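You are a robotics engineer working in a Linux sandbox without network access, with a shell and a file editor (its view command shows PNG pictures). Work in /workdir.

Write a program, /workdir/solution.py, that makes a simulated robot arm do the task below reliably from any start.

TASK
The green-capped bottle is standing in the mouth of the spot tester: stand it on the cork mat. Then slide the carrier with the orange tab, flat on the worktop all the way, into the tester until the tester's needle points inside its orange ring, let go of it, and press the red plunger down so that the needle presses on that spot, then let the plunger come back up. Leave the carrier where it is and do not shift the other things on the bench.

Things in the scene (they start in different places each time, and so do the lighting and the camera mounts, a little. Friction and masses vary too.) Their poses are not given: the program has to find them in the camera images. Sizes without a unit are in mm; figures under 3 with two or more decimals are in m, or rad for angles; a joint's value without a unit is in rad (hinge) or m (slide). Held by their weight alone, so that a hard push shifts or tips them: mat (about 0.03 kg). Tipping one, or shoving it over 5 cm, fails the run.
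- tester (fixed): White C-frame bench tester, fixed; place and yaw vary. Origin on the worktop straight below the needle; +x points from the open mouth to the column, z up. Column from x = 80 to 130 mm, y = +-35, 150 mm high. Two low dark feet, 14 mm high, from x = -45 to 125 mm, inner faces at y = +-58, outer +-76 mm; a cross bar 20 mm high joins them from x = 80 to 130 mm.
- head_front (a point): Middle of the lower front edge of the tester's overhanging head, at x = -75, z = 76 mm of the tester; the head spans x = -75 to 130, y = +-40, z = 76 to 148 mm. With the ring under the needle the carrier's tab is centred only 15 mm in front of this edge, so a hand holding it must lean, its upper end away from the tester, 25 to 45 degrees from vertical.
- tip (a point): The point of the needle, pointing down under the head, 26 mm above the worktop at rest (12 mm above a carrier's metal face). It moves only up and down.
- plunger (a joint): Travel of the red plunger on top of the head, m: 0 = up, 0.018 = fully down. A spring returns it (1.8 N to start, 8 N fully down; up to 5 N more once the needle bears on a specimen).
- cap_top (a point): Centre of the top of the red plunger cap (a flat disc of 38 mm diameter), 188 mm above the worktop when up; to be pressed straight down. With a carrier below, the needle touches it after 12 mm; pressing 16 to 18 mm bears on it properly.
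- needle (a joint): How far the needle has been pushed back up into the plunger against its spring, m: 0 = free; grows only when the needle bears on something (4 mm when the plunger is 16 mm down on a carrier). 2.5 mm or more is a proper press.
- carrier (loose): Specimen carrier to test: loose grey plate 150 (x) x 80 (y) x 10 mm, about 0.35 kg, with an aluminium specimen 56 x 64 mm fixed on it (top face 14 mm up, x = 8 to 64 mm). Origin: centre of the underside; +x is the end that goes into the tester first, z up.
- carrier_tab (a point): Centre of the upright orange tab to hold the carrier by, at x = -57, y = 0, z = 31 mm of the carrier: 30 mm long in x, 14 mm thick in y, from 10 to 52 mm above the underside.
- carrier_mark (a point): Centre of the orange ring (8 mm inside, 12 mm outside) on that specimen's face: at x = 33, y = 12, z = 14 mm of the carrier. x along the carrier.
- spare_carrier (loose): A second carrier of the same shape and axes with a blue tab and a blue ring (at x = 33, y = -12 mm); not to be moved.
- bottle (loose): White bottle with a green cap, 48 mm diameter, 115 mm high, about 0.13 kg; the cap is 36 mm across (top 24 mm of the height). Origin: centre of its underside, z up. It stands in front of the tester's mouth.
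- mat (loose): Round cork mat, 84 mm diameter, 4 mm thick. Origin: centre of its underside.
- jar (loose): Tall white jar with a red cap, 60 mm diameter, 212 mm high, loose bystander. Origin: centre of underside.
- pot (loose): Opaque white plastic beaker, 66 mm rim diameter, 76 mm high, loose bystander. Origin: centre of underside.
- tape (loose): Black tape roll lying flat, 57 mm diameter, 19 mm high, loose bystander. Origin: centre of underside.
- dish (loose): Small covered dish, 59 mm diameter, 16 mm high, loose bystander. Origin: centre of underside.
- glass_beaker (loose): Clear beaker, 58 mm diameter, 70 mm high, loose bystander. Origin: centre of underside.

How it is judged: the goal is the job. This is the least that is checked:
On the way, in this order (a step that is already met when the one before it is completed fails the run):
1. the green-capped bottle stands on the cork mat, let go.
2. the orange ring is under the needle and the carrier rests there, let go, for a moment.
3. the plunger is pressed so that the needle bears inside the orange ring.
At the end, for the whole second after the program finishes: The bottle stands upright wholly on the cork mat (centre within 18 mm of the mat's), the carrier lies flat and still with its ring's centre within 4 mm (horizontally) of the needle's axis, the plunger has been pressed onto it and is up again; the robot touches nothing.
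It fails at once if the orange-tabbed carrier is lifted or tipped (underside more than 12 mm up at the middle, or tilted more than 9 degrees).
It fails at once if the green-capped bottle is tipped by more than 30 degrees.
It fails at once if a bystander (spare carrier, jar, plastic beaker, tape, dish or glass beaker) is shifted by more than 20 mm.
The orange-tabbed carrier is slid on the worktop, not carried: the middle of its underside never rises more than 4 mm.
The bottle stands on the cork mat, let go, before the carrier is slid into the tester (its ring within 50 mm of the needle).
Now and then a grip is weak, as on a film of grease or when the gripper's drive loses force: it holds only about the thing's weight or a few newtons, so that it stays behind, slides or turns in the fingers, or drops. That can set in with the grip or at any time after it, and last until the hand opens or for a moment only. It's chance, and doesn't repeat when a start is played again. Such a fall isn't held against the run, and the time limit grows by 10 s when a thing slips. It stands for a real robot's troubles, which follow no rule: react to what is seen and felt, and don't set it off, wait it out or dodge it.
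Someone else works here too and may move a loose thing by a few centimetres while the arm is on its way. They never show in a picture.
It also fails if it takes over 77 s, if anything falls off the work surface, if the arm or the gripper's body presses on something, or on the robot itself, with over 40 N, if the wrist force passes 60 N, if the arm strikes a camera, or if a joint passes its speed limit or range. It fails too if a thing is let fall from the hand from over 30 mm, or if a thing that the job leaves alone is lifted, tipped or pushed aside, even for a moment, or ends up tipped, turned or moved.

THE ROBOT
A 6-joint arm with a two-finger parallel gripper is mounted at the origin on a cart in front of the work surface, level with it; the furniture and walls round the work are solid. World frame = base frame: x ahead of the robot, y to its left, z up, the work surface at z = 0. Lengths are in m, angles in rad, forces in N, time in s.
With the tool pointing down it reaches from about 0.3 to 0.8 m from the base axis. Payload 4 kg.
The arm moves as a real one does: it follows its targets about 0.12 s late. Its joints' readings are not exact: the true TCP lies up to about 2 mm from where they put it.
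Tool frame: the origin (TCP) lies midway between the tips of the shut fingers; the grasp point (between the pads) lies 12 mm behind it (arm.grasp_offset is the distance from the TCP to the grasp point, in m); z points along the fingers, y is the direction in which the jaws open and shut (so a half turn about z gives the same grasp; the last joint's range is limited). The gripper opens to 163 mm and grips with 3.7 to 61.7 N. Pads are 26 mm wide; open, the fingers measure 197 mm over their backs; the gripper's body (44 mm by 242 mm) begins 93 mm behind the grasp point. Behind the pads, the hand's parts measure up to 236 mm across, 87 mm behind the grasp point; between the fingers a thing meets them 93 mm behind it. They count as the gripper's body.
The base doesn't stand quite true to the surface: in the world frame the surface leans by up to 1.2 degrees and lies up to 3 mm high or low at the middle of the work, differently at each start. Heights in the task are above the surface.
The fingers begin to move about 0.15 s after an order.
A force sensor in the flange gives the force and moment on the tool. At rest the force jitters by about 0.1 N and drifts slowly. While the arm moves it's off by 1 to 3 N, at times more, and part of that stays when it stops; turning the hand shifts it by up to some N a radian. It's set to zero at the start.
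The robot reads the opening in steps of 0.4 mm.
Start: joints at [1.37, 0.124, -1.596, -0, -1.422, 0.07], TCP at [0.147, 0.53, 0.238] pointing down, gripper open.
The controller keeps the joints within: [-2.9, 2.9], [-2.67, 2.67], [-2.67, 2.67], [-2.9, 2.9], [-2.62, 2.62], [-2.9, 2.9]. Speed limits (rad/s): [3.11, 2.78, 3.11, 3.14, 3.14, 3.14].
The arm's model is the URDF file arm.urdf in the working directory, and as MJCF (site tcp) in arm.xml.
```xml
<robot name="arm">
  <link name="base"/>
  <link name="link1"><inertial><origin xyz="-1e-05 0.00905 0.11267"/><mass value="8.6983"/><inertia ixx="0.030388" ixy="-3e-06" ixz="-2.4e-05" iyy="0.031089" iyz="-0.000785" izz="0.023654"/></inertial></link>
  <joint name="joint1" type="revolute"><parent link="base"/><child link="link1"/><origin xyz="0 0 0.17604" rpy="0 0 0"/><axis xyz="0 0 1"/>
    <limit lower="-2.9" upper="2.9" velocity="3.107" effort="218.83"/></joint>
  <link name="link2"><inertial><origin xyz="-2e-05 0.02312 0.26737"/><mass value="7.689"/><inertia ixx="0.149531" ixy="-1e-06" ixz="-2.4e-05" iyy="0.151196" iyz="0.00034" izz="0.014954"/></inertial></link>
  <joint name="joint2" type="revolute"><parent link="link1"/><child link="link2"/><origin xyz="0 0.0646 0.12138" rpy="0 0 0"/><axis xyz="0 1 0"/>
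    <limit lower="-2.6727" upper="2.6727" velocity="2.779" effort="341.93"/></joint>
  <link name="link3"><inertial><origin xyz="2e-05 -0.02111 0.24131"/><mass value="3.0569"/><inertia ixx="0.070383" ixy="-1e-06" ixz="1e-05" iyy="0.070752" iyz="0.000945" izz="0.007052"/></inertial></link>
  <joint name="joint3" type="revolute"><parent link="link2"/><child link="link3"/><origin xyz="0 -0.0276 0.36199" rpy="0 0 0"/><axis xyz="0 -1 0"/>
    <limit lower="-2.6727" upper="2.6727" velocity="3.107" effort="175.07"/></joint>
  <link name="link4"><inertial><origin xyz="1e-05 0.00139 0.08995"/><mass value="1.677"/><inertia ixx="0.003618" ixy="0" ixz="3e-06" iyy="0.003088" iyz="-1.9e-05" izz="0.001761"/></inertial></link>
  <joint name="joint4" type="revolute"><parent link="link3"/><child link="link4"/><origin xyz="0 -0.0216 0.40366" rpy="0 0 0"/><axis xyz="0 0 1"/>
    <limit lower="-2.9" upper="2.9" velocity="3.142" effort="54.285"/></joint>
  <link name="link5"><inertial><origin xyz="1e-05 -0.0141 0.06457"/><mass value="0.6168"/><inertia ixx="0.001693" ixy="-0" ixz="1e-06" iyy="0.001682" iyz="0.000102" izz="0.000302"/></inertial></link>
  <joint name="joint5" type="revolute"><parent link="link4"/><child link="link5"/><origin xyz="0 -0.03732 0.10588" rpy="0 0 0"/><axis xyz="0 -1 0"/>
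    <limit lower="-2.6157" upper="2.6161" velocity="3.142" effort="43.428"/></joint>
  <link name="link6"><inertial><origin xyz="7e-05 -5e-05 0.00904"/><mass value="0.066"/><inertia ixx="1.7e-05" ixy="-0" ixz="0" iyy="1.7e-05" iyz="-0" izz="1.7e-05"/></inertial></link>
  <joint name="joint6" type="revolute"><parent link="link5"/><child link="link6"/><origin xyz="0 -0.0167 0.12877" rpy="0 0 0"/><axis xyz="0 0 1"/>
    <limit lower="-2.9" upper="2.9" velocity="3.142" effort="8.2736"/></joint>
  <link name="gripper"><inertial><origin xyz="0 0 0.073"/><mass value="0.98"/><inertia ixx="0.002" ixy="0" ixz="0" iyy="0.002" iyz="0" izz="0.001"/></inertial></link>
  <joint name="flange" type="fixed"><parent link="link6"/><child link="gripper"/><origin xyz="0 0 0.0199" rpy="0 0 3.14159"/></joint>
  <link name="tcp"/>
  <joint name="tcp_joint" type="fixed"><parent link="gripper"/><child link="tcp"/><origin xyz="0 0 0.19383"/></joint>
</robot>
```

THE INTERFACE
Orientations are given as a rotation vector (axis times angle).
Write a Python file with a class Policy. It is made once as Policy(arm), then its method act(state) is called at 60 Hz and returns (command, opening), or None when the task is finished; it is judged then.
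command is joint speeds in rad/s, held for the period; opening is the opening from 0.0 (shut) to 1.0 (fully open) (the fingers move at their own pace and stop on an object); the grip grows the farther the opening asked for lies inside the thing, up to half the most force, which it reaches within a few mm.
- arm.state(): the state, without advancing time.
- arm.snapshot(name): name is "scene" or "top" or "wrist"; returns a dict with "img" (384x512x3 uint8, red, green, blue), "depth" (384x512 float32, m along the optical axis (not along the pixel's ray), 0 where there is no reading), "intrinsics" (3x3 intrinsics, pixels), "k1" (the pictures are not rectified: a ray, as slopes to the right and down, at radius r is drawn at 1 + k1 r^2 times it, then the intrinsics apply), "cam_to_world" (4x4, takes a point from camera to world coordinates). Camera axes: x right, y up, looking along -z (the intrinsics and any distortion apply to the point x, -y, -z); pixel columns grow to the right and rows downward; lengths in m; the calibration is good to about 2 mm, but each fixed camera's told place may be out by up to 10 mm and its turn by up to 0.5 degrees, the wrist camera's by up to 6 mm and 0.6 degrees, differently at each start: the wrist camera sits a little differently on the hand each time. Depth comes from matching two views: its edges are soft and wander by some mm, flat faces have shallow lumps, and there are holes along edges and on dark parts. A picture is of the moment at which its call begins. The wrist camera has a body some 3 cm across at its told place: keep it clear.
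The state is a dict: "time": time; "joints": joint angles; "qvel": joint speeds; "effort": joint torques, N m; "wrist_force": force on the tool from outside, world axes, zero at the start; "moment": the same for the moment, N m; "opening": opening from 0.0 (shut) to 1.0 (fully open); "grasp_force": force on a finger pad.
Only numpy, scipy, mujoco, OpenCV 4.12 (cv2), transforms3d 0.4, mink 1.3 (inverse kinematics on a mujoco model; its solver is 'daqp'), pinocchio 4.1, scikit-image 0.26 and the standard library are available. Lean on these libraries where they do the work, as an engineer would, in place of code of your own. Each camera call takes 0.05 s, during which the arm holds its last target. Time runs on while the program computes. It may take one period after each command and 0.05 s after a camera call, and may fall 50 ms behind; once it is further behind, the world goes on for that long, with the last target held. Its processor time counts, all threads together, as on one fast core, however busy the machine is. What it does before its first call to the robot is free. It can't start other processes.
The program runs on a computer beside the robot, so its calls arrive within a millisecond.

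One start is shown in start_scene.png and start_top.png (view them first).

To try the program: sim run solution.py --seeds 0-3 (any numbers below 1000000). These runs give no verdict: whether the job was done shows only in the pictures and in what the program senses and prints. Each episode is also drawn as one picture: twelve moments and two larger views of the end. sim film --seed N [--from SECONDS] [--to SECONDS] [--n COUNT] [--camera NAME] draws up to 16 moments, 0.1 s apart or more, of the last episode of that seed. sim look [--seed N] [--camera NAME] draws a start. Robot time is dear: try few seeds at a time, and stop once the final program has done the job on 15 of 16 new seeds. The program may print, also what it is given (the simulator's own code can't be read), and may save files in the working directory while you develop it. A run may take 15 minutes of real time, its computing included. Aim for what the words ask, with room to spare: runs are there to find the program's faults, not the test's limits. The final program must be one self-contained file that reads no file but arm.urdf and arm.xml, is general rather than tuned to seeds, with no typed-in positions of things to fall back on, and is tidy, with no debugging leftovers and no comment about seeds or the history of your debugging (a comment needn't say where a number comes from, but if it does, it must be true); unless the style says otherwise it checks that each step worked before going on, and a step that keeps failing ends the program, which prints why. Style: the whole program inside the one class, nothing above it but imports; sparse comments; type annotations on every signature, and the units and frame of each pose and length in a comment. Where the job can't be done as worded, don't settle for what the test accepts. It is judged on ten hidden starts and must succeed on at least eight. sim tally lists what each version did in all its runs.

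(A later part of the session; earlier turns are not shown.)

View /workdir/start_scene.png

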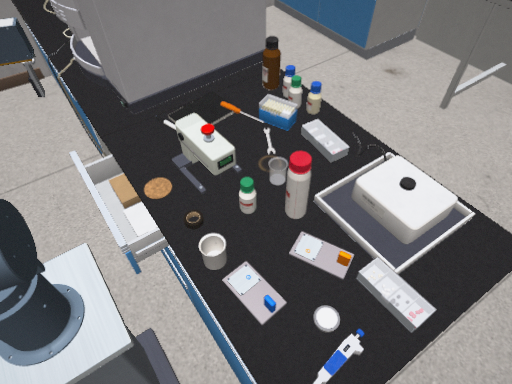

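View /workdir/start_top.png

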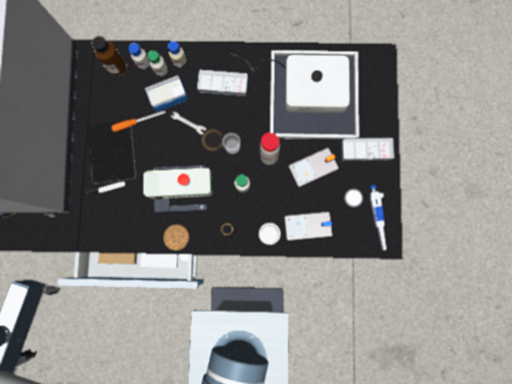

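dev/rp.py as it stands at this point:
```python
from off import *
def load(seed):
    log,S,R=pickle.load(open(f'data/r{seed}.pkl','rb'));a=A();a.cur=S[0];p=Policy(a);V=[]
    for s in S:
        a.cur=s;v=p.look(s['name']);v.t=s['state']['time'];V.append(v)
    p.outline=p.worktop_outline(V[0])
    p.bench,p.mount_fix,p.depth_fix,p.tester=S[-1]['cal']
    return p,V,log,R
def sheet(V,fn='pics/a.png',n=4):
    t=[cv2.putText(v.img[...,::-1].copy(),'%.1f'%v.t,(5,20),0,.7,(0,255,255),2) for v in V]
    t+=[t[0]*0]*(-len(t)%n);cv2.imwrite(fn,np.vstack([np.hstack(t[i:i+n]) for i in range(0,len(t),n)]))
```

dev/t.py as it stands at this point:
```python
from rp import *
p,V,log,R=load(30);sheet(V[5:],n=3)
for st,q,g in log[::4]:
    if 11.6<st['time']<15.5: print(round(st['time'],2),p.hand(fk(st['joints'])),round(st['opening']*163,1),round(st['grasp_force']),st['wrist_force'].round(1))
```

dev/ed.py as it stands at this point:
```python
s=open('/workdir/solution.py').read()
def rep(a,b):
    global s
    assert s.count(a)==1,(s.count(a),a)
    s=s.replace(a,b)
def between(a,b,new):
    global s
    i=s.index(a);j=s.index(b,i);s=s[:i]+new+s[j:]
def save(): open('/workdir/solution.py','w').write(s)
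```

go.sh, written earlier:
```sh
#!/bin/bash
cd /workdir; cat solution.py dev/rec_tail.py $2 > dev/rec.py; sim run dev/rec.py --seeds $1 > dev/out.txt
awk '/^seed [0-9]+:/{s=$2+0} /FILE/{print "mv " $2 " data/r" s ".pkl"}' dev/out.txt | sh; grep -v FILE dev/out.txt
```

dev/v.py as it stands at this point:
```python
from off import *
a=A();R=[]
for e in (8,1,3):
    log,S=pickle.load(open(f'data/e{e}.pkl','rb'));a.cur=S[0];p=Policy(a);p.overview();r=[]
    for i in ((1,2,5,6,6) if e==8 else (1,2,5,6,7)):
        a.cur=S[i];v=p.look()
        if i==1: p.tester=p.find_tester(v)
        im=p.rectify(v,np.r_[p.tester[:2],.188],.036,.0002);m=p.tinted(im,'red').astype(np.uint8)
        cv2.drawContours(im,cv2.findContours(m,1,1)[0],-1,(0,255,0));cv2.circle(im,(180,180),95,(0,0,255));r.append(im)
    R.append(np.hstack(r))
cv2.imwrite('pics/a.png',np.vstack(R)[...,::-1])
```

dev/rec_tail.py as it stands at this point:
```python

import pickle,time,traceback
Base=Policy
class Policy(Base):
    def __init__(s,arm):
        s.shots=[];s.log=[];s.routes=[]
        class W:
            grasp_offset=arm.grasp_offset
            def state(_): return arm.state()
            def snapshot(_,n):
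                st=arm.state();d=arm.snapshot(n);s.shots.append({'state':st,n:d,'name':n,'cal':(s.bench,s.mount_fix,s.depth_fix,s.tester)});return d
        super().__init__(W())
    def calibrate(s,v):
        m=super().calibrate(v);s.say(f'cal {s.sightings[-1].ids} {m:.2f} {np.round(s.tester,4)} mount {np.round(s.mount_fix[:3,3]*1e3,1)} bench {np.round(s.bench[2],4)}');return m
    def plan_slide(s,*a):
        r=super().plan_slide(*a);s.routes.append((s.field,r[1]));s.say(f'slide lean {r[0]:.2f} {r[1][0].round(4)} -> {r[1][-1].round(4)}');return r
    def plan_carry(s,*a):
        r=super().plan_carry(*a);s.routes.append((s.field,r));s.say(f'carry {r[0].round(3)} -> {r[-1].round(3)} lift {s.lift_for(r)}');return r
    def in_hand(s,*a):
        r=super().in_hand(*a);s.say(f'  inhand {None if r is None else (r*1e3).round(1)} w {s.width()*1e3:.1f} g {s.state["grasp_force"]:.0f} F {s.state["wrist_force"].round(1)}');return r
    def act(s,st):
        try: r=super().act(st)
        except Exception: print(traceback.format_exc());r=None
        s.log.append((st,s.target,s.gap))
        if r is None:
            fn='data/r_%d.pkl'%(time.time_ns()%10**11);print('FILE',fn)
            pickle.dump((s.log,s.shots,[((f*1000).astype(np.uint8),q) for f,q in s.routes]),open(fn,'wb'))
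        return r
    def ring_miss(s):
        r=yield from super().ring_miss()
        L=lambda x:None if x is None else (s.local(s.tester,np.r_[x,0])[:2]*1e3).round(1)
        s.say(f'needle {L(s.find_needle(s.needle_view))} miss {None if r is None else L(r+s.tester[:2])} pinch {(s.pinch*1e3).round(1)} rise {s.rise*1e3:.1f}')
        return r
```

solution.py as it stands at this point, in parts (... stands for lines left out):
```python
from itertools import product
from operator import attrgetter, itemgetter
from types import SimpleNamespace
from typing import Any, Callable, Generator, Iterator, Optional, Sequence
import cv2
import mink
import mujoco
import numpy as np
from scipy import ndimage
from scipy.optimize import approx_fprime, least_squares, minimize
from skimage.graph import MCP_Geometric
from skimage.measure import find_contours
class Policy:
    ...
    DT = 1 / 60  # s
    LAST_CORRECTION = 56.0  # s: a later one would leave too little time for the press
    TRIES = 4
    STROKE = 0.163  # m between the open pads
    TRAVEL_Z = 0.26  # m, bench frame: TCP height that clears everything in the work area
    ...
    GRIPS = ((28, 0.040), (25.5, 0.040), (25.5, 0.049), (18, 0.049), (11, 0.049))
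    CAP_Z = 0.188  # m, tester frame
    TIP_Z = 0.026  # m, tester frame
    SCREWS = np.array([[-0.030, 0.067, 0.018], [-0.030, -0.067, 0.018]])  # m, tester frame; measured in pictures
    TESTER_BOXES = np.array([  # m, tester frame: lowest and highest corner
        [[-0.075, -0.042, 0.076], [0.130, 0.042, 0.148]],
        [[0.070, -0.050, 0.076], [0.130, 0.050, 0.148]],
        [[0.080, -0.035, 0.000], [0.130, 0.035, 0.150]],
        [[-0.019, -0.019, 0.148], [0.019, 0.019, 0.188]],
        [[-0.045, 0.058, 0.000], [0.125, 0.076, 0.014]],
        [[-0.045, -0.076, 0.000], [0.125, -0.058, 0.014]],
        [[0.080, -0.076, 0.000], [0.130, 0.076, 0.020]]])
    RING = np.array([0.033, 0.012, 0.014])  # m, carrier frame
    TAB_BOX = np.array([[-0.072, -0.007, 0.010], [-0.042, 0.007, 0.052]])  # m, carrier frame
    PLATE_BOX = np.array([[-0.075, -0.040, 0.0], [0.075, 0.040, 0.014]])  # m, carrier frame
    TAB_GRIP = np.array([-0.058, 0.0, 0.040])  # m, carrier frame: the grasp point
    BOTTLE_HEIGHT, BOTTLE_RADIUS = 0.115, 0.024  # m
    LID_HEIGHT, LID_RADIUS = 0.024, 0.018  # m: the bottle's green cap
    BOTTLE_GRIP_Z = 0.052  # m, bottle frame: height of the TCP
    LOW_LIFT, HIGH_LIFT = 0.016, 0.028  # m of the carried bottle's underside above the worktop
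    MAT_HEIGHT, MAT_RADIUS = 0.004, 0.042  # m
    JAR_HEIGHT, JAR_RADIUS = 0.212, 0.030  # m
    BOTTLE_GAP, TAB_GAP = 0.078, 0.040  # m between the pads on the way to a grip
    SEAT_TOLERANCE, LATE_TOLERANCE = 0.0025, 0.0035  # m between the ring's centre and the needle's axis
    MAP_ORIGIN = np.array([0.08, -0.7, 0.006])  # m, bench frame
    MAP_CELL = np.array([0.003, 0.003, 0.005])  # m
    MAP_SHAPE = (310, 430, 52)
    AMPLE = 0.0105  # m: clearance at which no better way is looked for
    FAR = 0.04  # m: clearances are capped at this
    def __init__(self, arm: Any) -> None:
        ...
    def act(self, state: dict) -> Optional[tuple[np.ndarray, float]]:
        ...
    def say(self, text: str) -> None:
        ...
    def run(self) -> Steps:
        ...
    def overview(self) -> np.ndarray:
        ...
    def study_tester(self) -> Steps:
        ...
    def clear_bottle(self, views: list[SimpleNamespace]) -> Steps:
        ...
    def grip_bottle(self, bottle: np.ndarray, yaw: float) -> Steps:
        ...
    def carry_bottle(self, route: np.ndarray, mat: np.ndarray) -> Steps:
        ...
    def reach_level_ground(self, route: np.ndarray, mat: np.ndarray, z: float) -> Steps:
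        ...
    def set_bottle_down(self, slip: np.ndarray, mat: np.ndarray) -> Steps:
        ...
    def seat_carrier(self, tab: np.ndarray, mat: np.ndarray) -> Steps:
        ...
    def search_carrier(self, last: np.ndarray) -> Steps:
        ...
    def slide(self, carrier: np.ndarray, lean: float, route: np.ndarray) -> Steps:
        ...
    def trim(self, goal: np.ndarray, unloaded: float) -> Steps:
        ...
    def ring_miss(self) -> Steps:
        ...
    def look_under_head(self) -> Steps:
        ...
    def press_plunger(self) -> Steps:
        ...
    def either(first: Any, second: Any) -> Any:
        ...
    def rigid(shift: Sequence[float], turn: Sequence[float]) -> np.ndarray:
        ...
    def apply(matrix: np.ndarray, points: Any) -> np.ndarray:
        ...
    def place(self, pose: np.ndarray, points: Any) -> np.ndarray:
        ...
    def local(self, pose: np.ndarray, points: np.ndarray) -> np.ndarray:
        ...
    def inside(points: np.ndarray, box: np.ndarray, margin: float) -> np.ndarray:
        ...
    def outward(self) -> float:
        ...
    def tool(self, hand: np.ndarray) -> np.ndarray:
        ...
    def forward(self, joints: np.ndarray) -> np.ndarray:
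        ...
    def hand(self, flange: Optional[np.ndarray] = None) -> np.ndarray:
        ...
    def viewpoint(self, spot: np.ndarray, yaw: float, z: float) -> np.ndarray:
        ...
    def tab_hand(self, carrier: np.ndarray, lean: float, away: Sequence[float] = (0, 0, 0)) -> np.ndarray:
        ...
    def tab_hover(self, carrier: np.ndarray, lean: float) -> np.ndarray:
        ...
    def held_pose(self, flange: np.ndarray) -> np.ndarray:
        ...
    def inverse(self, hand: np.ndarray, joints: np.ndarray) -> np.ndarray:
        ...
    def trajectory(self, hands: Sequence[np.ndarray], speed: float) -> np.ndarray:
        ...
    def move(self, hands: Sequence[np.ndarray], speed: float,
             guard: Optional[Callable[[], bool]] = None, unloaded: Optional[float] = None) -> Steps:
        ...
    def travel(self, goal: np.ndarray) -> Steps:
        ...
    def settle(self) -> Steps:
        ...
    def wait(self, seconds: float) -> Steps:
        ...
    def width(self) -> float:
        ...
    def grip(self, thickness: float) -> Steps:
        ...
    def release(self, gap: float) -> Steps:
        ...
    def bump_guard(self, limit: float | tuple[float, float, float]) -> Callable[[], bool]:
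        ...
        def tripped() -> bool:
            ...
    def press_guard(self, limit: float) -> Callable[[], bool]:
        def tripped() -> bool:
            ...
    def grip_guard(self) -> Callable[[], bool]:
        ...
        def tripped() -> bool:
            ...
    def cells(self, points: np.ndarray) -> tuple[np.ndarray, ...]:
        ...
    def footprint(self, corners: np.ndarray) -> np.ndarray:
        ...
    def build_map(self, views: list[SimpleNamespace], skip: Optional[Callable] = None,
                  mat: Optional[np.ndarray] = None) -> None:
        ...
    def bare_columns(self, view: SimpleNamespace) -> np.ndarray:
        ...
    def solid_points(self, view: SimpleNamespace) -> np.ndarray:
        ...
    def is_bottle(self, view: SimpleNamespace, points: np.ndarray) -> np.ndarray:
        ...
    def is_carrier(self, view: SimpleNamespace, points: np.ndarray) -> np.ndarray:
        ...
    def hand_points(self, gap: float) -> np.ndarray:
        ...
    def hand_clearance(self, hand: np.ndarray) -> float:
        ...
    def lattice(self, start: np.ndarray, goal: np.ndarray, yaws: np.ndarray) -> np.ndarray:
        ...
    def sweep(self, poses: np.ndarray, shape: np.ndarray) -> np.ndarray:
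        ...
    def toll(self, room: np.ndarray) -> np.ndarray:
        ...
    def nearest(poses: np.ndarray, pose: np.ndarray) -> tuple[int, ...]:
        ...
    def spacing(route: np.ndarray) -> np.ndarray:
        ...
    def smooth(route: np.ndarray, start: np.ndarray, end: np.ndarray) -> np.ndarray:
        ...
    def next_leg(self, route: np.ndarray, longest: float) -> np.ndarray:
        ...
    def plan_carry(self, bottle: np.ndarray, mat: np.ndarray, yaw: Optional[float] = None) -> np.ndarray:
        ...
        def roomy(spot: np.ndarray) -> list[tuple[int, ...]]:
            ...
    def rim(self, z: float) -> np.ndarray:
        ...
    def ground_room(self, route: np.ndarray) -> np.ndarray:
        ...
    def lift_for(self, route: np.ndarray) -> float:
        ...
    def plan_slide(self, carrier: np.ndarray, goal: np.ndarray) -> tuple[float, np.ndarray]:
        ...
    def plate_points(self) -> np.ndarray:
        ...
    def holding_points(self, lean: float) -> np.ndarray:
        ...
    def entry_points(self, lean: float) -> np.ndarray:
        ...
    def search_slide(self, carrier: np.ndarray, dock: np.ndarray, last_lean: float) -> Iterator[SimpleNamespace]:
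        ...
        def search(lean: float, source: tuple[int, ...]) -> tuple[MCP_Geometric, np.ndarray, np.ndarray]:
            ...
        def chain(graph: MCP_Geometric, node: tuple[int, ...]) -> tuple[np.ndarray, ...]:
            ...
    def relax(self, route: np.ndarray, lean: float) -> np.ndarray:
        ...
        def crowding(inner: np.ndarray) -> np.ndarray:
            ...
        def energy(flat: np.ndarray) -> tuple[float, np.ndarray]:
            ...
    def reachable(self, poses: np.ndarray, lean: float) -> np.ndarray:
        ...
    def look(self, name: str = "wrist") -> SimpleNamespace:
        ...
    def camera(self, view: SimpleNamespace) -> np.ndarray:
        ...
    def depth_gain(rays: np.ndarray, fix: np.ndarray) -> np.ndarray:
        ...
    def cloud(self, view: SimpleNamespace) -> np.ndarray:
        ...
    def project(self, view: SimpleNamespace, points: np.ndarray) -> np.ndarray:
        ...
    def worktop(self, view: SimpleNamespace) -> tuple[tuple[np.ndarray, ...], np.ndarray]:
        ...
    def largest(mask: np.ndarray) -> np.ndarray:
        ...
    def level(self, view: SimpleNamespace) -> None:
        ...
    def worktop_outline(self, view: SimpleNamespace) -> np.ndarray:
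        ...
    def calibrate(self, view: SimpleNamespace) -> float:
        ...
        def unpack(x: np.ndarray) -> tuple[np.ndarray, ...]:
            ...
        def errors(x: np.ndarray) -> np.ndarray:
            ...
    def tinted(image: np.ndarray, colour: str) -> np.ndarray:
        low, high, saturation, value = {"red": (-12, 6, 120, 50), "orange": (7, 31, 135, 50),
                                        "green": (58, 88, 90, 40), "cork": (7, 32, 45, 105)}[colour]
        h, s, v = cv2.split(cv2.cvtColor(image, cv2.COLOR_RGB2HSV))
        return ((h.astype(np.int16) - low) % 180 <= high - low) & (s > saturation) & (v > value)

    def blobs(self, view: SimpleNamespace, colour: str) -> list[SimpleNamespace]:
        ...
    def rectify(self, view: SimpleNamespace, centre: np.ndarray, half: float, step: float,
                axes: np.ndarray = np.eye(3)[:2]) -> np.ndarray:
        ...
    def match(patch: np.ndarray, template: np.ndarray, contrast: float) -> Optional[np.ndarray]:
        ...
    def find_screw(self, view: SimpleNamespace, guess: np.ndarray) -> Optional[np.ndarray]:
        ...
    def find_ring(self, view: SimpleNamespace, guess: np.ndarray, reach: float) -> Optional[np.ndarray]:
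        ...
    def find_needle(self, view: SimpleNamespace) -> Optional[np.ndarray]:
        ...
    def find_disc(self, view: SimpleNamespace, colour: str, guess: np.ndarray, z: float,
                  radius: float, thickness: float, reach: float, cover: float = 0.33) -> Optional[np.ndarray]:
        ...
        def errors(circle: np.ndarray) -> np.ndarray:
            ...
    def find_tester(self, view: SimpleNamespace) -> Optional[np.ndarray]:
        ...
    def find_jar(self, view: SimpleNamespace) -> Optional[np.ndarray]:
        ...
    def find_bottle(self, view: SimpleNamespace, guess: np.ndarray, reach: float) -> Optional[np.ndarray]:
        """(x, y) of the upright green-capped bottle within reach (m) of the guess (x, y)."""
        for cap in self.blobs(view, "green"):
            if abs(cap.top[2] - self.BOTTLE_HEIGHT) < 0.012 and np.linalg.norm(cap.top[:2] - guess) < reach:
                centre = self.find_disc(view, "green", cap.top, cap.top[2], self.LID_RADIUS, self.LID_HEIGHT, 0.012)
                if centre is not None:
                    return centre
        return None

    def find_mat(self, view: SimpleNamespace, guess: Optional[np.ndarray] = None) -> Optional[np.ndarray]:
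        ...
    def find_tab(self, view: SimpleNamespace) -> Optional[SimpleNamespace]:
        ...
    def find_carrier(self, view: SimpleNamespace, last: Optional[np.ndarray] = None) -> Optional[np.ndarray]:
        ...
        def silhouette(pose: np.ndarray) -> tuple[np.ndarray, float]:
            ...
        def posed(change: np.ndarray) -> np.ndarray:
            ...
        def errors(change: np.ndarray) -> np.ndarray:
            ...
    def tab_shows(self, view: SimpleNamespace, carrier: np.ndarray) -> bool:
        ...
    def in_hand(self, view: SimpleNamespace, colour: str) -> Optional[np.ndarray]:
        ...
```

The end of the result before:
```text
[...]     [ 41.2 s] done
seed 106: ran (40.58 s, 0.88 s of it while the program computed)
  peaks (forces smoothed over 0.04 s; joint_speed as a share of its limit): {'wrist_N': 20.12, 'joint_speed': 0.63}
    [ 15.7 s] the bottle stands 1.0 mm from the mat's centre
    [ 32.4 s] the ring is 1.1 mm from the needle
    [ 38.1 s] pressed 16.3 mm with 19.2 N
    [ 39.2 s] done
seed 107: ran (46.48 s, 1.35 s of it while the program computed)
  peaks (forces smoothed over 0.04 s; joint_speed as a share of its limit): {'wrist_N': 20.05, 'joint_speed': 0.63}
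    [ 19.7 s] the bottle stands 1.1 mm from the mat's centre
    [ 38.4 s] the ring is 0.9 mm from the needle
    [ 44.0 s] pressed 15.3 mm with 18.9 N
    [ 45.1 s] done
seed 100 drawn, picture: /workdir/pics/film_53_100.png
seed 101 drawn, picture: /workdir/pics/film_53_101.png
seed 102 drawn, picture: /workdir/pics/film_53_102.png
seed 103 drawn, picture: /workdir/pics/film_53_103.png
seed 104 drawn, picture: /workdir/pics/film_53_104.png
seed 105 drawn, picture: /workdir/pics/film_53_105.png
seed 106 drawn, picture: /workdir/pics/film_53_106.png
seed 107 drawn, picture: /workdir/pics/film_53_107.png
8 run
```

```bash
cd /workdir; sim film --seed 103 --from 11 --to 17 --n 8 --camera wrist; cp $(ls -t pics/*103* | head -1) pics/b.png; for s in 100 101 102 103 104 105 106 107; do f=$(sim film --seed $s --n 2 --camera top | grep -o '/workdir[^ ]*png'); cp $f data/se$s.png; done; python -c "
import cv2;print(cv2.imread('data/se100.png').shape)"
```

View /workdir/pics/b.png

View /workdir/data/se100.png

```text
picture: /workdir/pics/part_0_103.png
(450, 1200, 3)
```

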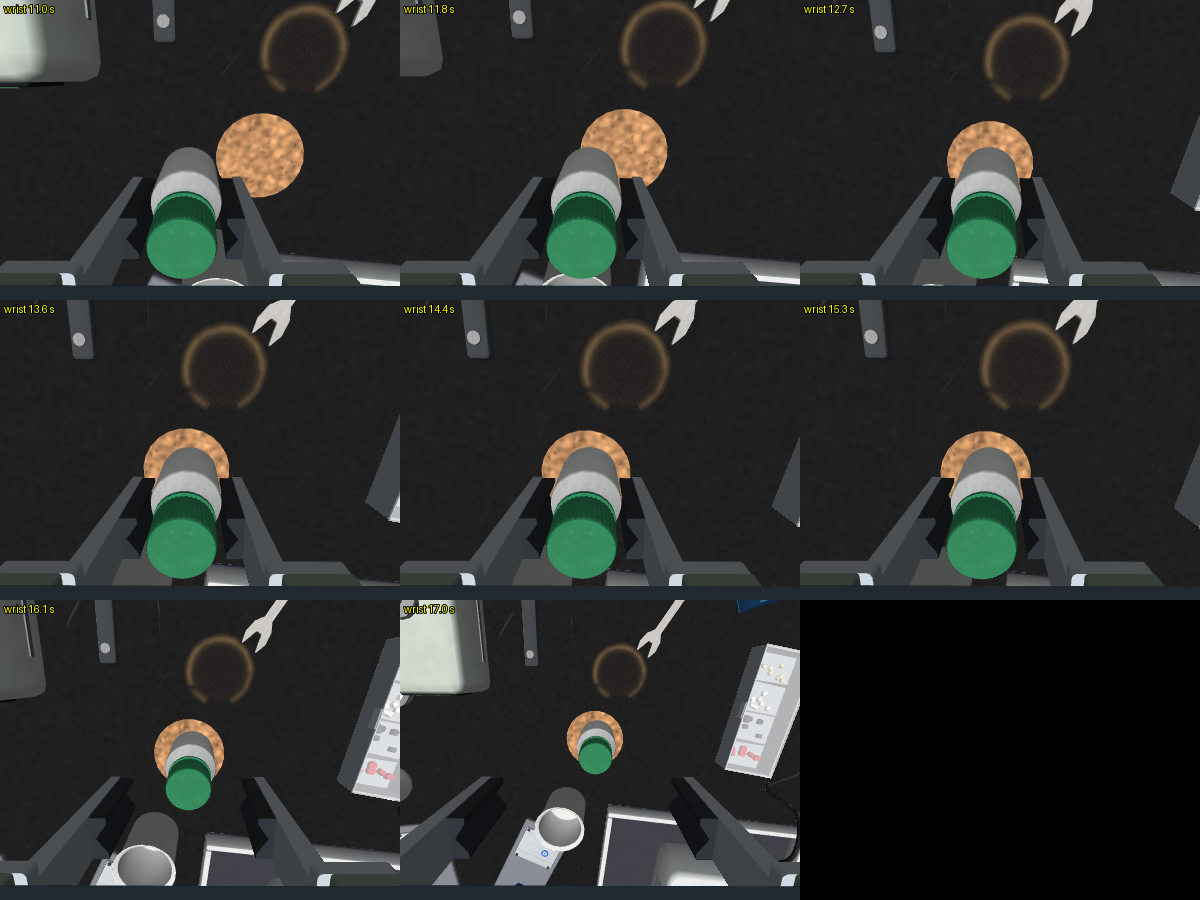

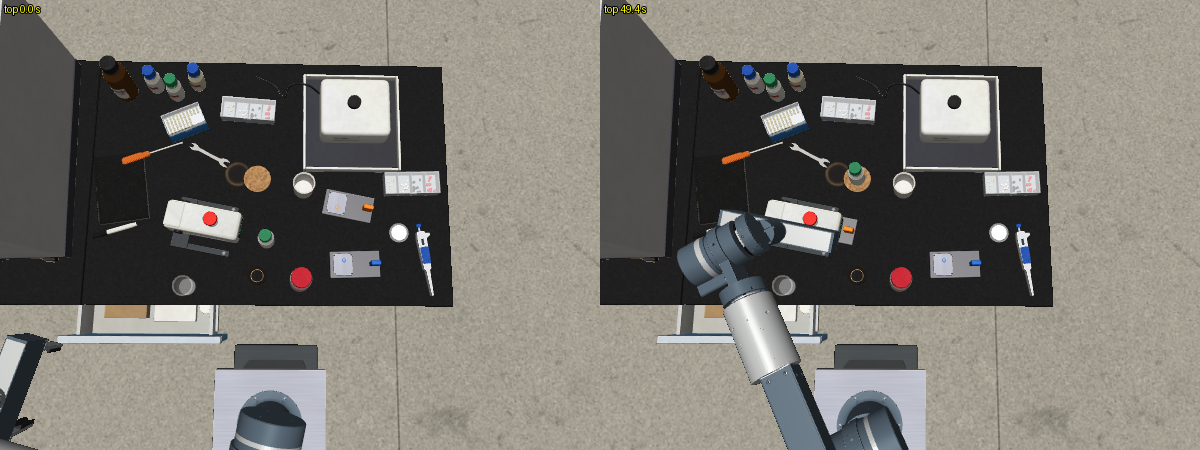

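```bash
cd /workdir; sed -i 's/\[((f\*1000).astype(np.uint8),q) for f,q in s.routes\]/[]/' dev/rec_tail.py; cat > dev/short.py <<'E'
    def seat_carrier(s,*a): raise RuntimeError('dev stop')
E
dev/go.sh 103-103 dev/short.py | grep "stands"; cat > dev/t.py <<'E'
from rp import *
p,V,log,R=load(103);Z=[]
for v in V[1:]: print(round(v.t,1),p.find_bottle(v,p.tester[:2],.35),p.find_mat(v,np.array([.71,.02])),[b.top for b in p.blobs(v,'green')])
v=V[-1];b=p.find_bottle(v,p.tester[:2],.35);m=p.find_mat(v,b)
for c,z,r,col in ((b,.119,.018,'green'),(m,.004,.042,'cork')):
    im=p.rectify(v,np.r_[c,z],.06,.0002);k=p.tinted(im,col).astype(np.uint8);cv2.drawContours(im,cv2.findContours(k,1,1)[0],-1,(255,0,255));cv2.circle(im,(300,300),int(r/.0002),(0,0,255));Z.append(im)
cv2.imwrite('pics/a.png',np.hstack(Z)[...,::-1])
E
python dev/t.py
```

View /workdir/pics/a.png

```text
    [ 16.5 s] the bottle stands 6.9 mm from the mat's centre
2.0 [ 0.5759 -0.0034] [0.7071 0.0323] [array([ 0.5764, -0.0018,  0.1149])]
3.8 None [0.7067 0.0142] [array([0.592 , 0.0004, 0.0958])]
6.1 [ 0.5759 -0.0039] [0.7073 0.0143] [array([ 0.5753, -0.0031,  0.1153])]
7.5 [ 0.5759 -0.0034] [0.707  0.0139] [array([0.5354, 0.0638, 0.1254]), array([ 0.5759, -0.002 ,  0.1153])]
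9.3 [ 0.5765 -0.0029] [0.7069 0.0138] [array([0.5418, 0.0638, 0.1214]), array([ 0.5764, -0.0015,  0.1158])]
10.0 None [0.7069 0.0138] [array([0.5457, 0.0647, 0.1247]), array([ 0.5772, -0.0013,  0.1333])]
11.2 None [0.707  0.0137] [array([0.5535, 0.0656, 0.1138]), array([ 0.6426, -0.0009,  0.1321])]
12.1 None [0.7084 0.0151] [array([0.6781, 0.0035, 0.1314])]
12.8 None [0.7099 0.0199] [array([0.7076, 0.0164, 0.1313])]
13.5 None [0.709  0.0208] [array([0.7106, 0.0216, 0.1326])]
16.5 [0.7109 0.0196] [0.707  0.0139] [array([0.7109, 0.0206, 0.1193])]
```

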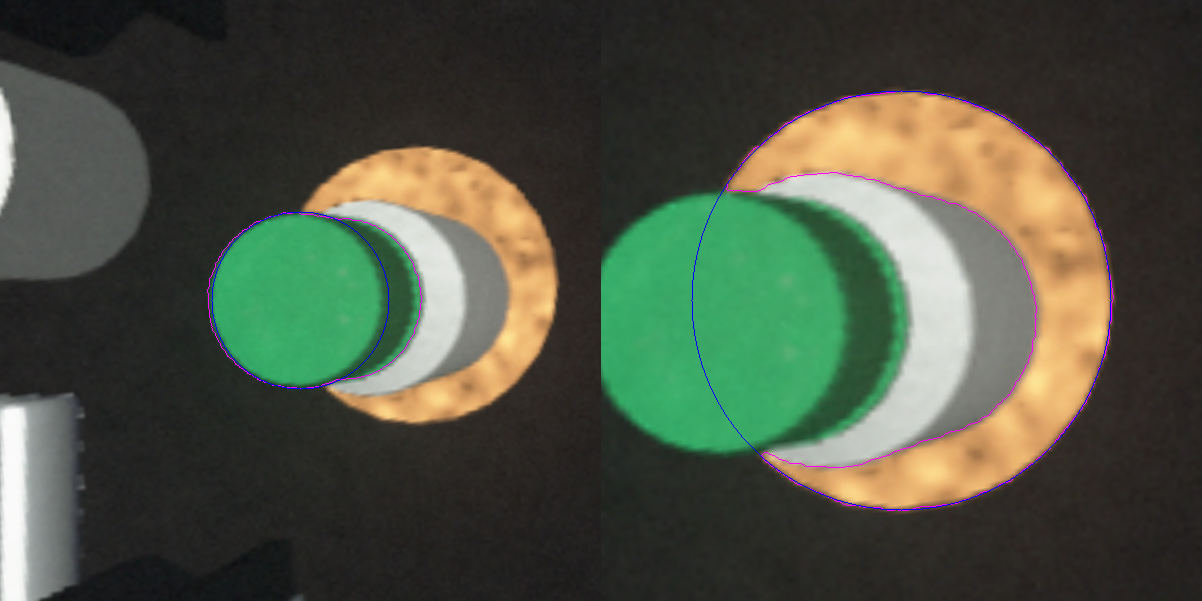

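```bash
cd /workdir; cat > dev/e11.py <<'E'
from ed import *
rep("""        return ((h.astype(np.int16) - low) % 180 <= high - low) & (s > saturation) & (v > value)
""","""        mask = ((h.astype(np.int16) - low) % 180 <= high - low) & (s > saturation) & (v > value)
        if colour == "cork" and mask.any():
            mask &= v > 0.62 * np.percentile(v[mask], 98)  # a warmly lit worktop has the same hue
        return mask
""")
rep("self.LID_HEIGHT, 0.012)","self.LID_HEIGHT,\n                                        0.012, 0.5)")
save()
E
python dev/e11.py; cat > dev/t.py <<'E'
from rp import *
for s in (103,0,1,2,3,4,8,9,10,11,20,21,22,23,24,25,26,27,34,35):
    p,V,log,R=load(s);V=[v for v in V if v.name=='wrist' and v.t<21]
    m0=[p.find_mat(V[0]),p.find_mat(V[2])];m=p.either(m0[1],m0[0]);M=[p.find_mat(v,m) for v in V[2:]];ref=[x for x in M if x is not None][-1]
    B=[p.find_bottle(v,p.tester[:2],.35) for v in V]
    print(s,[x is not None for x in m0],' '.join('-' if x is None else '%.1f'%(1e3*np.linalg.norm(x-ref)) for x in M),'| B',' '.join('-' if b is None else '%.0f'%(1e3*min(np.linalg.norm(b-B[2]),np.linalg.norm(b-ref))) for b in B))
E
OMP_NUM_THREADS=1 python dev/t.py
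```

```text
103 [True, True] 0.6 0.1 0.1 0.1 0.2 0.1 0.2 0.1 0.0 | B 1 - 0 0 1 - - - - - 7
0 [True, True] 0.9 0.8 - - 0.9 1.6 2.2 2.3 0.0 - - | B 1 - 0 1 2 - - - - 3 1 - -
1 [True, True] 2.0 - - - - 3.4 2.7 1.6 0.9 0.1 0.0 | B 1 - 0 1 2 - - - - - - - 1
2 [True, True] 0.3 0.2 - - 0.6 0.8 0.9 1.1 0.9 0.9 0.0 | B 0 - 0 1 2 - - - - - - 1 1
3 [True, True] 0.8 - - - - - 0.2 0.2 0.1 0.0 0.0 | B 0 - 0 0 1 - - - - - - - 1
4 [True, True] 3.2 - - - - - 2.2 0.9 0.4 0.2 0.0 | B 1 - 0 1 1 - - - - - - - 2
8 [True, True] 0.8 0.3 0.5 0.4 0.3 0.3 0.5 0.3 0.2 0.3 0.4 0.0 | B 0 - 0 1 1 3 2 2 1 - - - - -
9 [True, True] 22.3 - - - - 21.7 0.4 0.5 0.5 0.1 0.0 | B 1 - 0 1 0 - - - - - - - 1
10 [True, True] 0.1 0.4 0.5 0.5 0.6 0.5 0.5 0.4 0.3 0.0 - | B 0 - 0 0 1 - - - - - 1 0 -
11 [True, True] 0.3 - - - 0.8 0.7 0.5 0.4 0.1 0.0 | B 0 - 0 0 0 - - - - - - 0
20 [True, True] 0.3 0.3 0.6 0.4 0.5 0.5 0.4 0.4 0.3 0.0 - | B 0 - 0 0 0 - - - - - 0 1 -
21 [True, True] 0.8 - - - - 0.4 0.3 0.2 0.1 0.0 - | B 0 - 0 0 1 - - - - - - 1 -
22 [True, True] 1.0 1.4 1.3 1.4 1.7 1.8 1.8 1.6 1.7 0.9 0.0 | B 0 - 0 0 0 - - - - - 1 1 -
23 [True, True] 0.2 0.2 - - 0.3 0.6 0.7 0.8 0.5 0.7 0.0 - | B 0 - 0 1 2 - - - - - - 1 1 -
24 [True, True] 0.3 - - - - 1.1 1.1 1.0 1.0 1.0 0.0 | B 0 - 0 0 1 - - - - - - 1 -
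25 [True, True] 0.2 0.5 0.6 0.7 0.8 0.8 0.8 0.5 0.5 0.0 - | B 0 - 0 0 1 - - - - - 1 0 -
26 [True, True] 0.3 - - - - - 0.3 0.1 0.2 0.0 0.0 | B 0 - 0 1 1 - - - - - - - 1
27 [True, True] 0.8 - - - - 0.4 0.3 0.3 0.3 0.1 0.0 | B 0 - 0 0 1 - - - - - - - 2
34 [True, True] 0.2 0.5 0.5 0.5 0.8 0.9 1.0 0.8 0.8 0.0 - | B 0 - 0 1 1 - - - - - 1 0 -
35 [True, True] 0.3 - - - - - 0.3 0.1 0.1 0.1 0.0 | B 0 - 0 0 1 - - - - - - - 2
```

```bash
cd /workdir; sim run solution.py --seeds 200-207 | grep -v "printed\|drawn"
```

```text
seed 200: ran (50.33 s, 1.37 s of it while the program computed)
  peaks (forces smoothed over 0.04 s; joint_speed as a share of its limit): {'wrist_N': 18.62, 'joint_speed': 0.63}
    [ 17.0 s] the bottle stands 0.9 mm from the mat's centre
    [ 42.3 s] the ring is 2.4 mm from the needle
    [ 47.9 s] pressed 15.4 mm with 18.9 N
    [ 49.0 s] done
seed 201: ran (43.55 s, 0.98 s of it while the program computed)
  peaks (forces smoothed over 0.04 s; joint_speed as a share of its limit): {'wrist_N': 19.93, 'joint_speed': 0.63}
    [ 18.4 s] the bottle stands 1.7 mm from the mat's centre
    [ 35.3 s] the ring is 1.3 mm from the needle
    [ 41.1 s] pressed 15.9 mm with 18.8 N
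    [ 42.2 s] done
seed 202: ran (42.2 s, 0.9 s of it while the program computed)
  peaks (forces smoothed over 0.04 s; joint_speed as a share of its limit): {'wrist_N': 19.07, 'joint_speed': 0.63}
    [ 16.5 s] the bottle stands 1.3 mm from the mat's centre
    [ 34.0 s] the ring is 1.4 mm from the needle
    [ 39.7 s] pressed 16.0 mm with 17.5 N
    [ 40.9 s] done
seed 203: ran (43.21 s, 1.12 s of it while the program computed)
  peaks (forces smoothed over 0.04 s; joint_speed as a share of its limit): {'wrist_N': 20.02, 'joint_speed': 0.63}; upsets: ['mat was moved 23 mm at 3.2 s']
    [ 16.5 s] the bottle stands 0.7 mm from the mat's centre
    [ 35.1 s] the ring is 1.7 mm from the needle
    [ 40.7 s] pressed 15.3 mm with 19.7 N
    [ 41.9 s] done
seed 204: ran (45.61 s, 1.27 s of it while the program computed)
  peaks (forces smoothed over 0.04 s; joint_speed as a share of its limit): {'wrist_N': 18.04, 'joint_speed': 0.63}
    [ 19.3 s] the bottle stands 1.4 mm from the mat's centre
    [ 37.6 s] the ring is 1.8 mm from the needle
    [ 43.1 s] pressed 14.9 mm with 17.8 N
    [ 44.3 s] done
seed 205: ran (44.0 s, 0.9 s of it while the program computed)
  peaks (forces smoothed over 0.04 s; joint_speed as a share of its limit): {'wrist_N': 18.79, 'joint_speed': 0.63}; upsets: ['mat was moved 21 mm at 11.8 s']
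    [ 19.0 s] the bottle stands 0.3 mm from the mat's centre
    [ 36.0 s] the ring is 0.4 mm from the needle
    [ 41.5 s] pressed 15.0 mm with 18.0 N
    [ 42.6 s] done
seed 206: ran (41.64 s, 1.01 s of it while the program computed)
  peaks (forces smoothed over 0.04 s; joint_speed as a share of its limit): {'wrist_N': 17.48, 'joint_speed': 0.63}; upsets: ['mat was moved 22 mm at 3.2 s']
    [ 16.4 s] the bottle stands 0.9 mm from the mat's centre
    [ 33.9 s] the ring is 0.9 mm from the needle
    [ 39.2 s] pressed 14.9 mm with 18.4 N
    [ 40.3 s] done
seed 207: ran (51.68 s, 1.01 s of it while the program computed)
  peaks (forces smoothed over 0.04 s; joint_speed as a share of its limit): {'wrist_N': 19.88, 'joint_speed': 0.63}; upsets: ['mat was moved 16 mm at 3.3 s']
    [ 14.0 s] the grip on the bottle failed: setting it down
    [ 25.6 s] the bottle stands 0.7 mm from the mat's centre
    [ 43.6 s] the ring is 1.2 mm from the needle
    [ 49.2 s] pressed 15.7 mm with 18.9 N
    [ 50.3 s] done
8 run
```

```bash
cd /workdir; sim run solution.py --seeds 208-215 | grep -v "printed\|drawn"; for s in $(seq 200 215); do f=$(sim film --seed $s --n 2 --camera top | grep -o '/workdir[^ ]*png'); cp $f data/se$s.png; done; python - <<'E'
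import cv2,numpy as np
T=[]
for s in range(200,216):
    im=cv2.imread(f'/workdir/data/se{s}.png');a,b=im[:,:600],im[:,600:].copy()
    d=cv2.absdiff(a,b).max(-1)>25;b[d]=(b[d]*.55+np.array([115,0,115])).astype(np.uint8)
    T.append(cv2.putText(cv2.resize(b[140:320,140:450],None,fx=1.6,fy=1.6,interpolation=cv2.INTER_LINEAR),str(s),(4,18),0,.6,(0,255,255),2))
cv2.imwrite('/workdir/pics/a.png',np.vstack([np.hstack(T[i:i+4]) for i in range(0,16,4)]))
E
```

View /workdir/pics/a.png

```text
seed 208: ran (44.51 s, 0.96 s of it while the program computed)
  peaks (forces smoothed over 0.04 s; joint_speed as a share of its limit): {'wrist_N': 19.73, 'joint_speed': 0.63}
    [ 18.3 s] the bottle stands 1.5 mm from the mat's centre
    [ 36.3 s] the ring is 1.6 mm from the needle
    [ 42.0 s] pressed 15.7 mm with 19.0 N
    [ 43.2 s] done
seed 209: ran (52.03 s, 2.1 s of it while the program computed)
  peaks (forces smoothed over 0.04 s; joint_speed as a share of its limit): {'wrist_N': 19.46, 'joint_speed': 0.63}
    [ 18.2 s] the bottle stands 0.9 mm from the mat's centre
    [ 44.0 s] the ring is 2.1 mm from the needle
    [ 49.6 s] pressed 15.7 mm with 18.8 N
    [ 50.7 s] done
seed 210: ran (45.46 s, 1.19 s of it while the program computed)
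  peaks (forces smoothed over 0.04 s; joint_speed as a share of its limit): {'wrist_N': 18.07, 'joint_speed': 0.63}; upsets: ['mat was moved 23 mm at 12.4 s']
    [ 19.6 s] the bottle stands 0.9 mm from the mat's centre
    [ 37.4 s] the ring is 2.0 mm from the needle
    [ 43.0 s] pressed 15.7 mm with 17.9 N
    [ 44.1 s] done
seed 211: ran (49.97 s, 1.27 s of it while the program computed)
  peaks (forces smoothed over 0.04 s; joint_speed as a share of its limit): {'wrist_N': 17.32, 'joint_speed': 0.63}; upsets: ['mat was moved 22 mm at 12.1 s']
    [ 19.3 s] the bottle stands 0.5 mm from the mat's centre
    [ 29.2 s] the carrier slipped or caught: taking a new grip
    [ 42.0 s] the ring is 1.7 mm from the needle
    [ 47.5 s] pressed 15.3 mm with 17.4 N
    [ 48.6 s] done
seed 212: ran (42.11 s, 1.12 s of it while the program computed)
  peaks (forces smoothed over 0.04 s; joint_speed as a share of its limit): {'wrist_N': 20.19, 'joint_speed': 0.63}
    [ 15.7 s] the bottle stands 1.1 mm from the mat's centre
    [ 34.0 s] the ring is 1.8 mm from the needle
    [ 39.6 s] pressed 16.0 mm with 19.0 N
    [ 40.8 s] done
seed 213: ran (42.48 s, 1.11 s of it while the program computed)
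  peaks (forces smoothed over 0.04 s; joint_speed as a share of its limit): {'wrist_N': 19.99, 'joint_speed': 0.63}
    [ 16.6 s] the bottle stands 0.6 mm from the mat's centre
    [ 34.5 s] the ring is 1.9 mm from the needle
    [ 40.0 s] pressed 15.2 mm with 19.5 N
    [ 41.1 s] done
seed 214: ran (52.68 s, 1.69 s of it while the program computed)
  peaks (forces smoothed over 0.04 s; joint_speed as a share of its limit): {'wrist_N': 20.03, 'joint_speed': 0.63}; upsets: ['mat was moved 24 mm at 12.7 s']
    [ 20.6 s] the bottle stands 0.3 mm from the mat's centre
    [ 44.7 s] the ring is 0.3 mm from the needle
    [ 50.2 s] pressed 15.1 mm with 19.1 N
    [ 51.3 s] done
seed 215: ran (54.4 s, 1.97 s of it while the program computed)
  peaks (forces smoothed over 0.04 s; joint_speed as a share of its limit): {'wrist_N': 19.4, 'joint_speed': 0.63}; upsets: ['mat was moved 25 mm at 13.1 s']
    [ 21.6 s] the bottle stands 0.5 mm from the mat's centre
    [ 46.3 s] the ring is 0.6 mm from the needle
    [ 51.9 s] pressed 16.1 mm with 19.3 N
    [ 53.0 s] done
8 run
```

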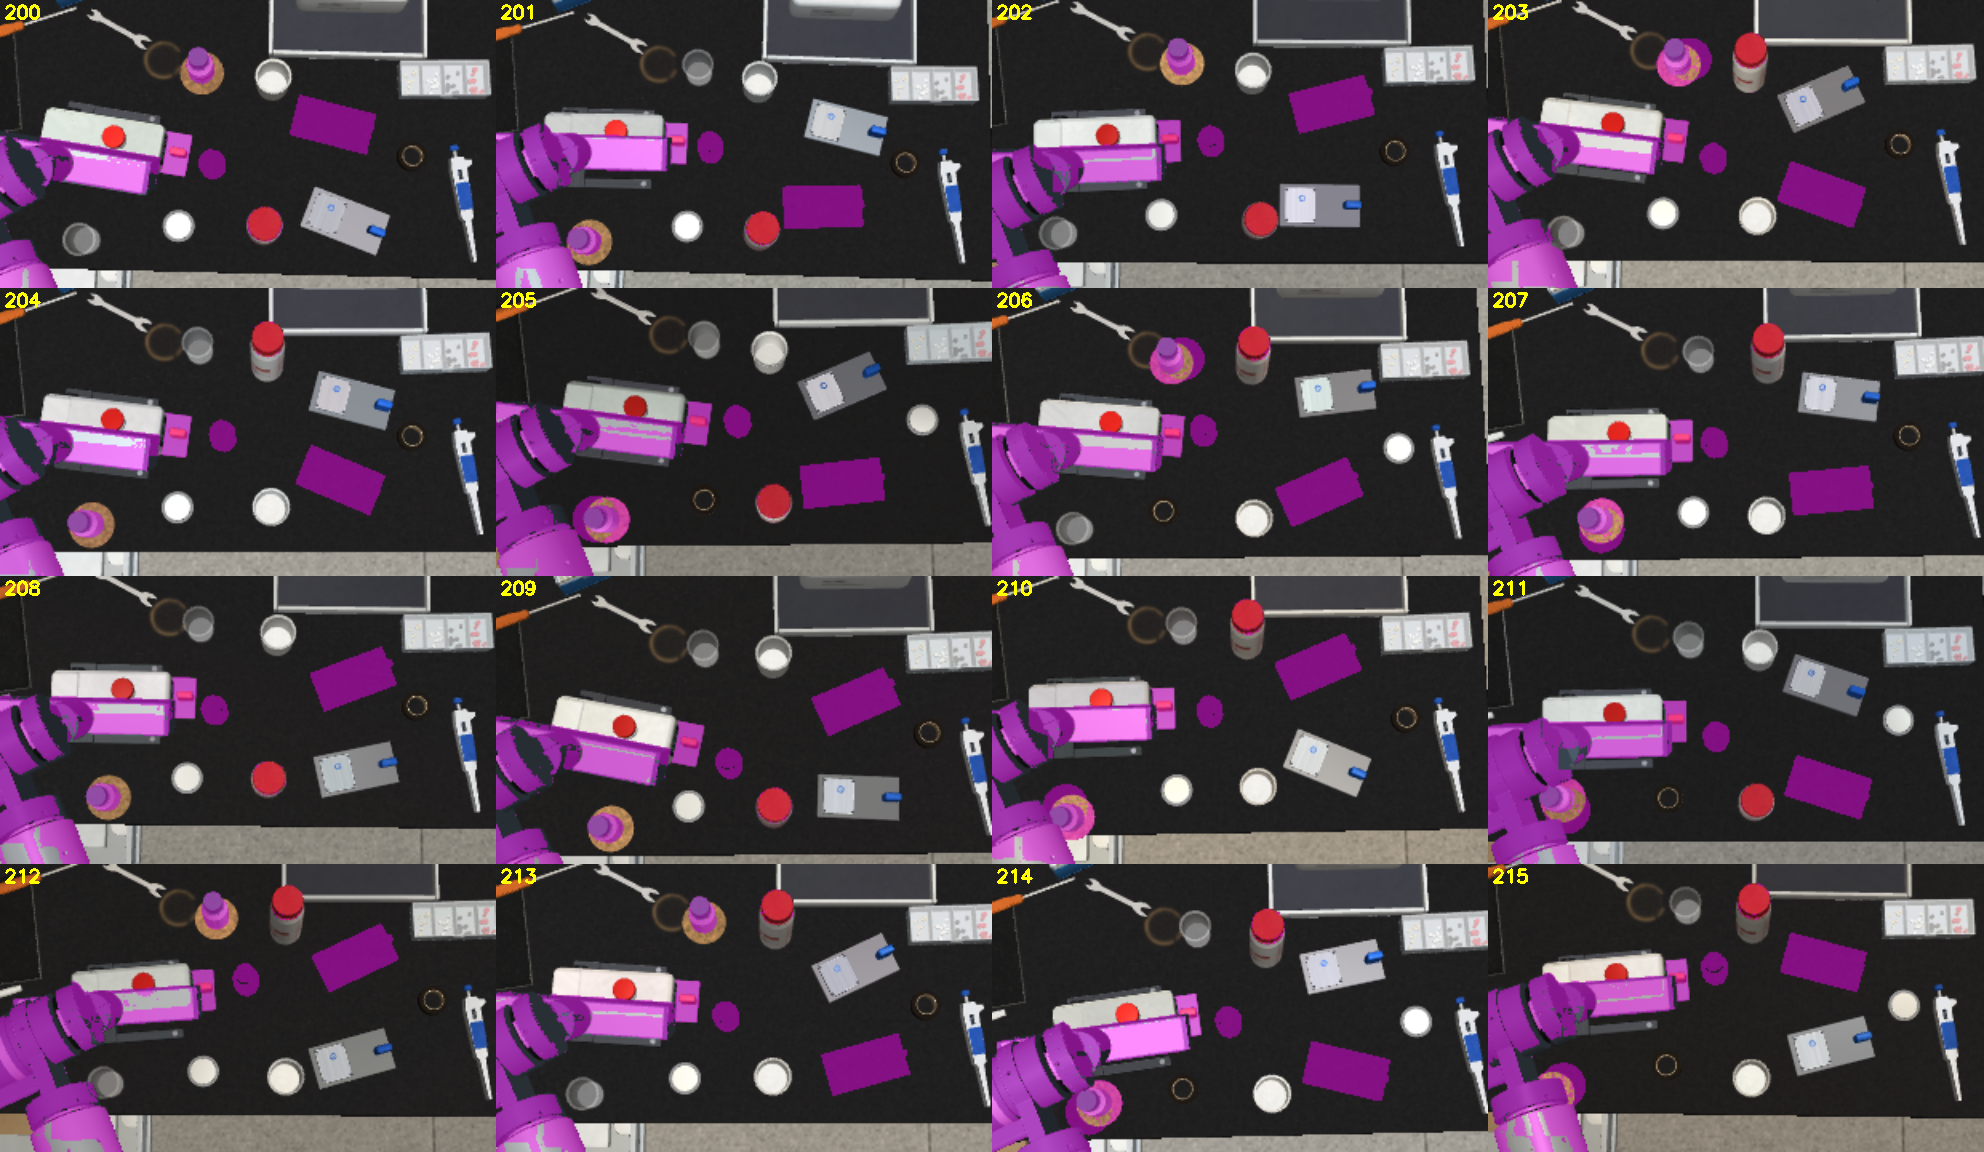

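```bash
cd /workdir; cat > dev/j.py <<'E'
import cv2,numpy as np,subprocess,re
def pair(s,a,b):
    o=subprocess.run(f'sim film --seed {s} --n 2 --camera top --from {a}'+(f' --to {b}' if b else ''),shell=True,capture_output=True,text=True).stdout
    im=cv2.imread(re.search(r'/workdir\S+png',o)[0]);return im[:,:600],im[:,600:]
def jar(im):
    f=im.astype(float);w=np.clip(f[...,2]-f[...,1]-40,0,None)*(f[...,1]<f[...,0]+25);w[:,:275]=0;w[:,330:]=0;w[:130]=0;w[310:]=0
    m=cv2.moments(w);return np.array([m['m10'],m['m01']])/m['m00']
for s in range(200,216):
    out=[]
    for a,b in ((0,1),(1,5),(5,None)) if s in (203,204,214) else ((0,None),):
        x,y=pair(s,a,b);u,v=jar(x).astype(int);d=cv2.absdiff(x,y).max(-1)[v-16:v+30,u-16:u+16]
        out.append(f'{a}-{b}: shift {np.linalg.norm(jar(x)-jar(y))*2.5:.2f} mm, px {(d>25).sum()}')
    print(s,*out,sep=' | ')
E
python dev/j.py; sim tally | tail -30; sed -n 396,425p solution.py; grep -n "seed\|lambda\|pickle" solution.py
```

```text
200 | 0-None: shift 0.46 mm, px 33
201 | 0-None: shift 0.25 mm, px 58
202 | 0-None: shift 0.15 mm, px 5
203 | 0-1: shift 0.21 mm, px 18 | 1-5: shift 0.03 mm, px 20 | 5-None: shift 0.00 mm, px 20
204 | 0-1: shift 0.20 mm, px 14 | 1-5: shift 0.17 mm, px 15 | 5-None: shift 0.00 mm, px 0
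205 | 0-None: shift 0.31 mm, px 13
206 | 0-None: shift 0.46 mm, px 37
207 | 0-None: shift 0.19 mm, px 14
208 | 0-None: shift 0.36 mm, px 19
209 | 0-None: shift 0.46 mm, px 29
210 | 0-None: shift 0.30 mm, px 29
211 | 0-None: shift 0.06 mm, px 3
212 | 0-None: shift 0.18 mm, px 17
213 | 0-None: shift 0.26 mm, px 19
214 | 0-1: shift 0.57 mm, px 45 | 1-5: shift 0.07 mm, px 4 | 5-None: shift 0.01 mm, px 0
215 | 0-None: shift 0.34 mm, px 31
version 1, dev/grab.py: 12 runs, on seeds 0-11; peak wrist force 0 N, highest fall 0 mm, largest shift of a thing to be left alone 1 mm
version 2, dev/explore.py: 2 runs, on seeds 1,3; peak wrist force 16 N, highest fall 0 mm, largest shift of a thing to be left alone 0 mm
version 3, dev/explore.py: 1 runs, on seeds 8; peak wrist force 4 N, highest fall 0 mm, largest shift of a thing to be left alone 0 mm
version 4, dev/rec.py: 2 runs, on seeds 0-1; peak wrist force 24 N, highest fall 0 mm, largest shift of a thing to be left alone 0 mm
version 5, dev/rec.py: 4 runs, on seeds 1-4; peak wrist force 27 N, highest fall 0 mm, largest shift of a thing to be left alone 0 mm
version 6, dev/rec.py: 5 runs, on seeds 3,8-11; peak wrist force 21 N, highest fall 0 mm, largest shift of a thing to be left alone 1 mm
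version 7, dev/rec.py: 8 runs, on seeds 20-27; peak wrist force 23 N, highest fall 0 mm, largest shift of a thing to be left alone 1 mm
version 8, dev/rec.py: 7 runs, on seeds 20,30-35; peak wrist force 20 N, highest fall 0 mm, largest shift of a thing to be left alone 1 mm
version 9, dev/rec.py: 4 runs, on seeds 30-33; peak wrist force 21 N, highest fall 1008 mm, largest shift of a thing to be left alone 6 mm
version 10, solution.py: 8 runs, on seeds 100-107; peak wrist force 20 N, highest fall 0 mm, largest shift of a thing to be left alone 0 mm
version 11, dev/rec.py: 1 runs, on seeds 103; peak wrist force 10 N, highest fall 0 mm, largest shift of a thing to be left alone 0 mm
version 12, solution.py as it stands: 16 runs, on seeds 200-215; peak wrist force 20 N, highest fall 0 mm, largest shift of a thing to be left alone 1 mm
            yield from self.travel(cap + 0.01 * up)
            yield from self.wait(0.15)
            rest = self.state["wrist_force"][2]
            for depth, speed in ((0.012, 0.03), (0.025, 0.007)):  # m, m/s
                yield from self.move([cap - depth * up], speed, self.press_guard(rest + 12.5))
            yield from self.wait(0.4)
            force = self.state["wrist_force"][2] - rest
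            depth = self.CAP_Z - self.hand(self.forward(self.state["joints"]))[2]
            yield from self.move([cap + 0.012 * up], 0.05)
            self.say(f"pressed {depth * 1000:.1f} mm with {force:.1f} N")
            if depth > 0.012 and force > 10.5:
                break
        else:
            raise RuntimeError("the needle was not felt to bear on the specimen")
        yield from self.move([self.viewpoint(self.tester, cap[3], self.TRAVEL_Z)], 0.25)
        caps = [blob.top for blob in self.blobs(self.look(), "red")]
        if not any(np.linalg.norm(top - cap[:3]) < 0.006 for top in caps):
            raise RuntimeError("the plunger is not seen to be up again")

    # ---------------------------------------------------------------- geometry

    @staticmethod
    def either(first: Any, second: Any) -> Any:
        return second if first is None else first

    @staticmethod
    def rigid(shift: Sequence[float], turn: Sequence[float]) -> np.ndarray:
        """4x4 transform from a shift (m) and a rotation vector."""
        matrix = np.eye(4)
        matrix[:3, :3], matrix[:3, 3] = cv2.Rodrigues(np.array(turn, float))[0], shift
```

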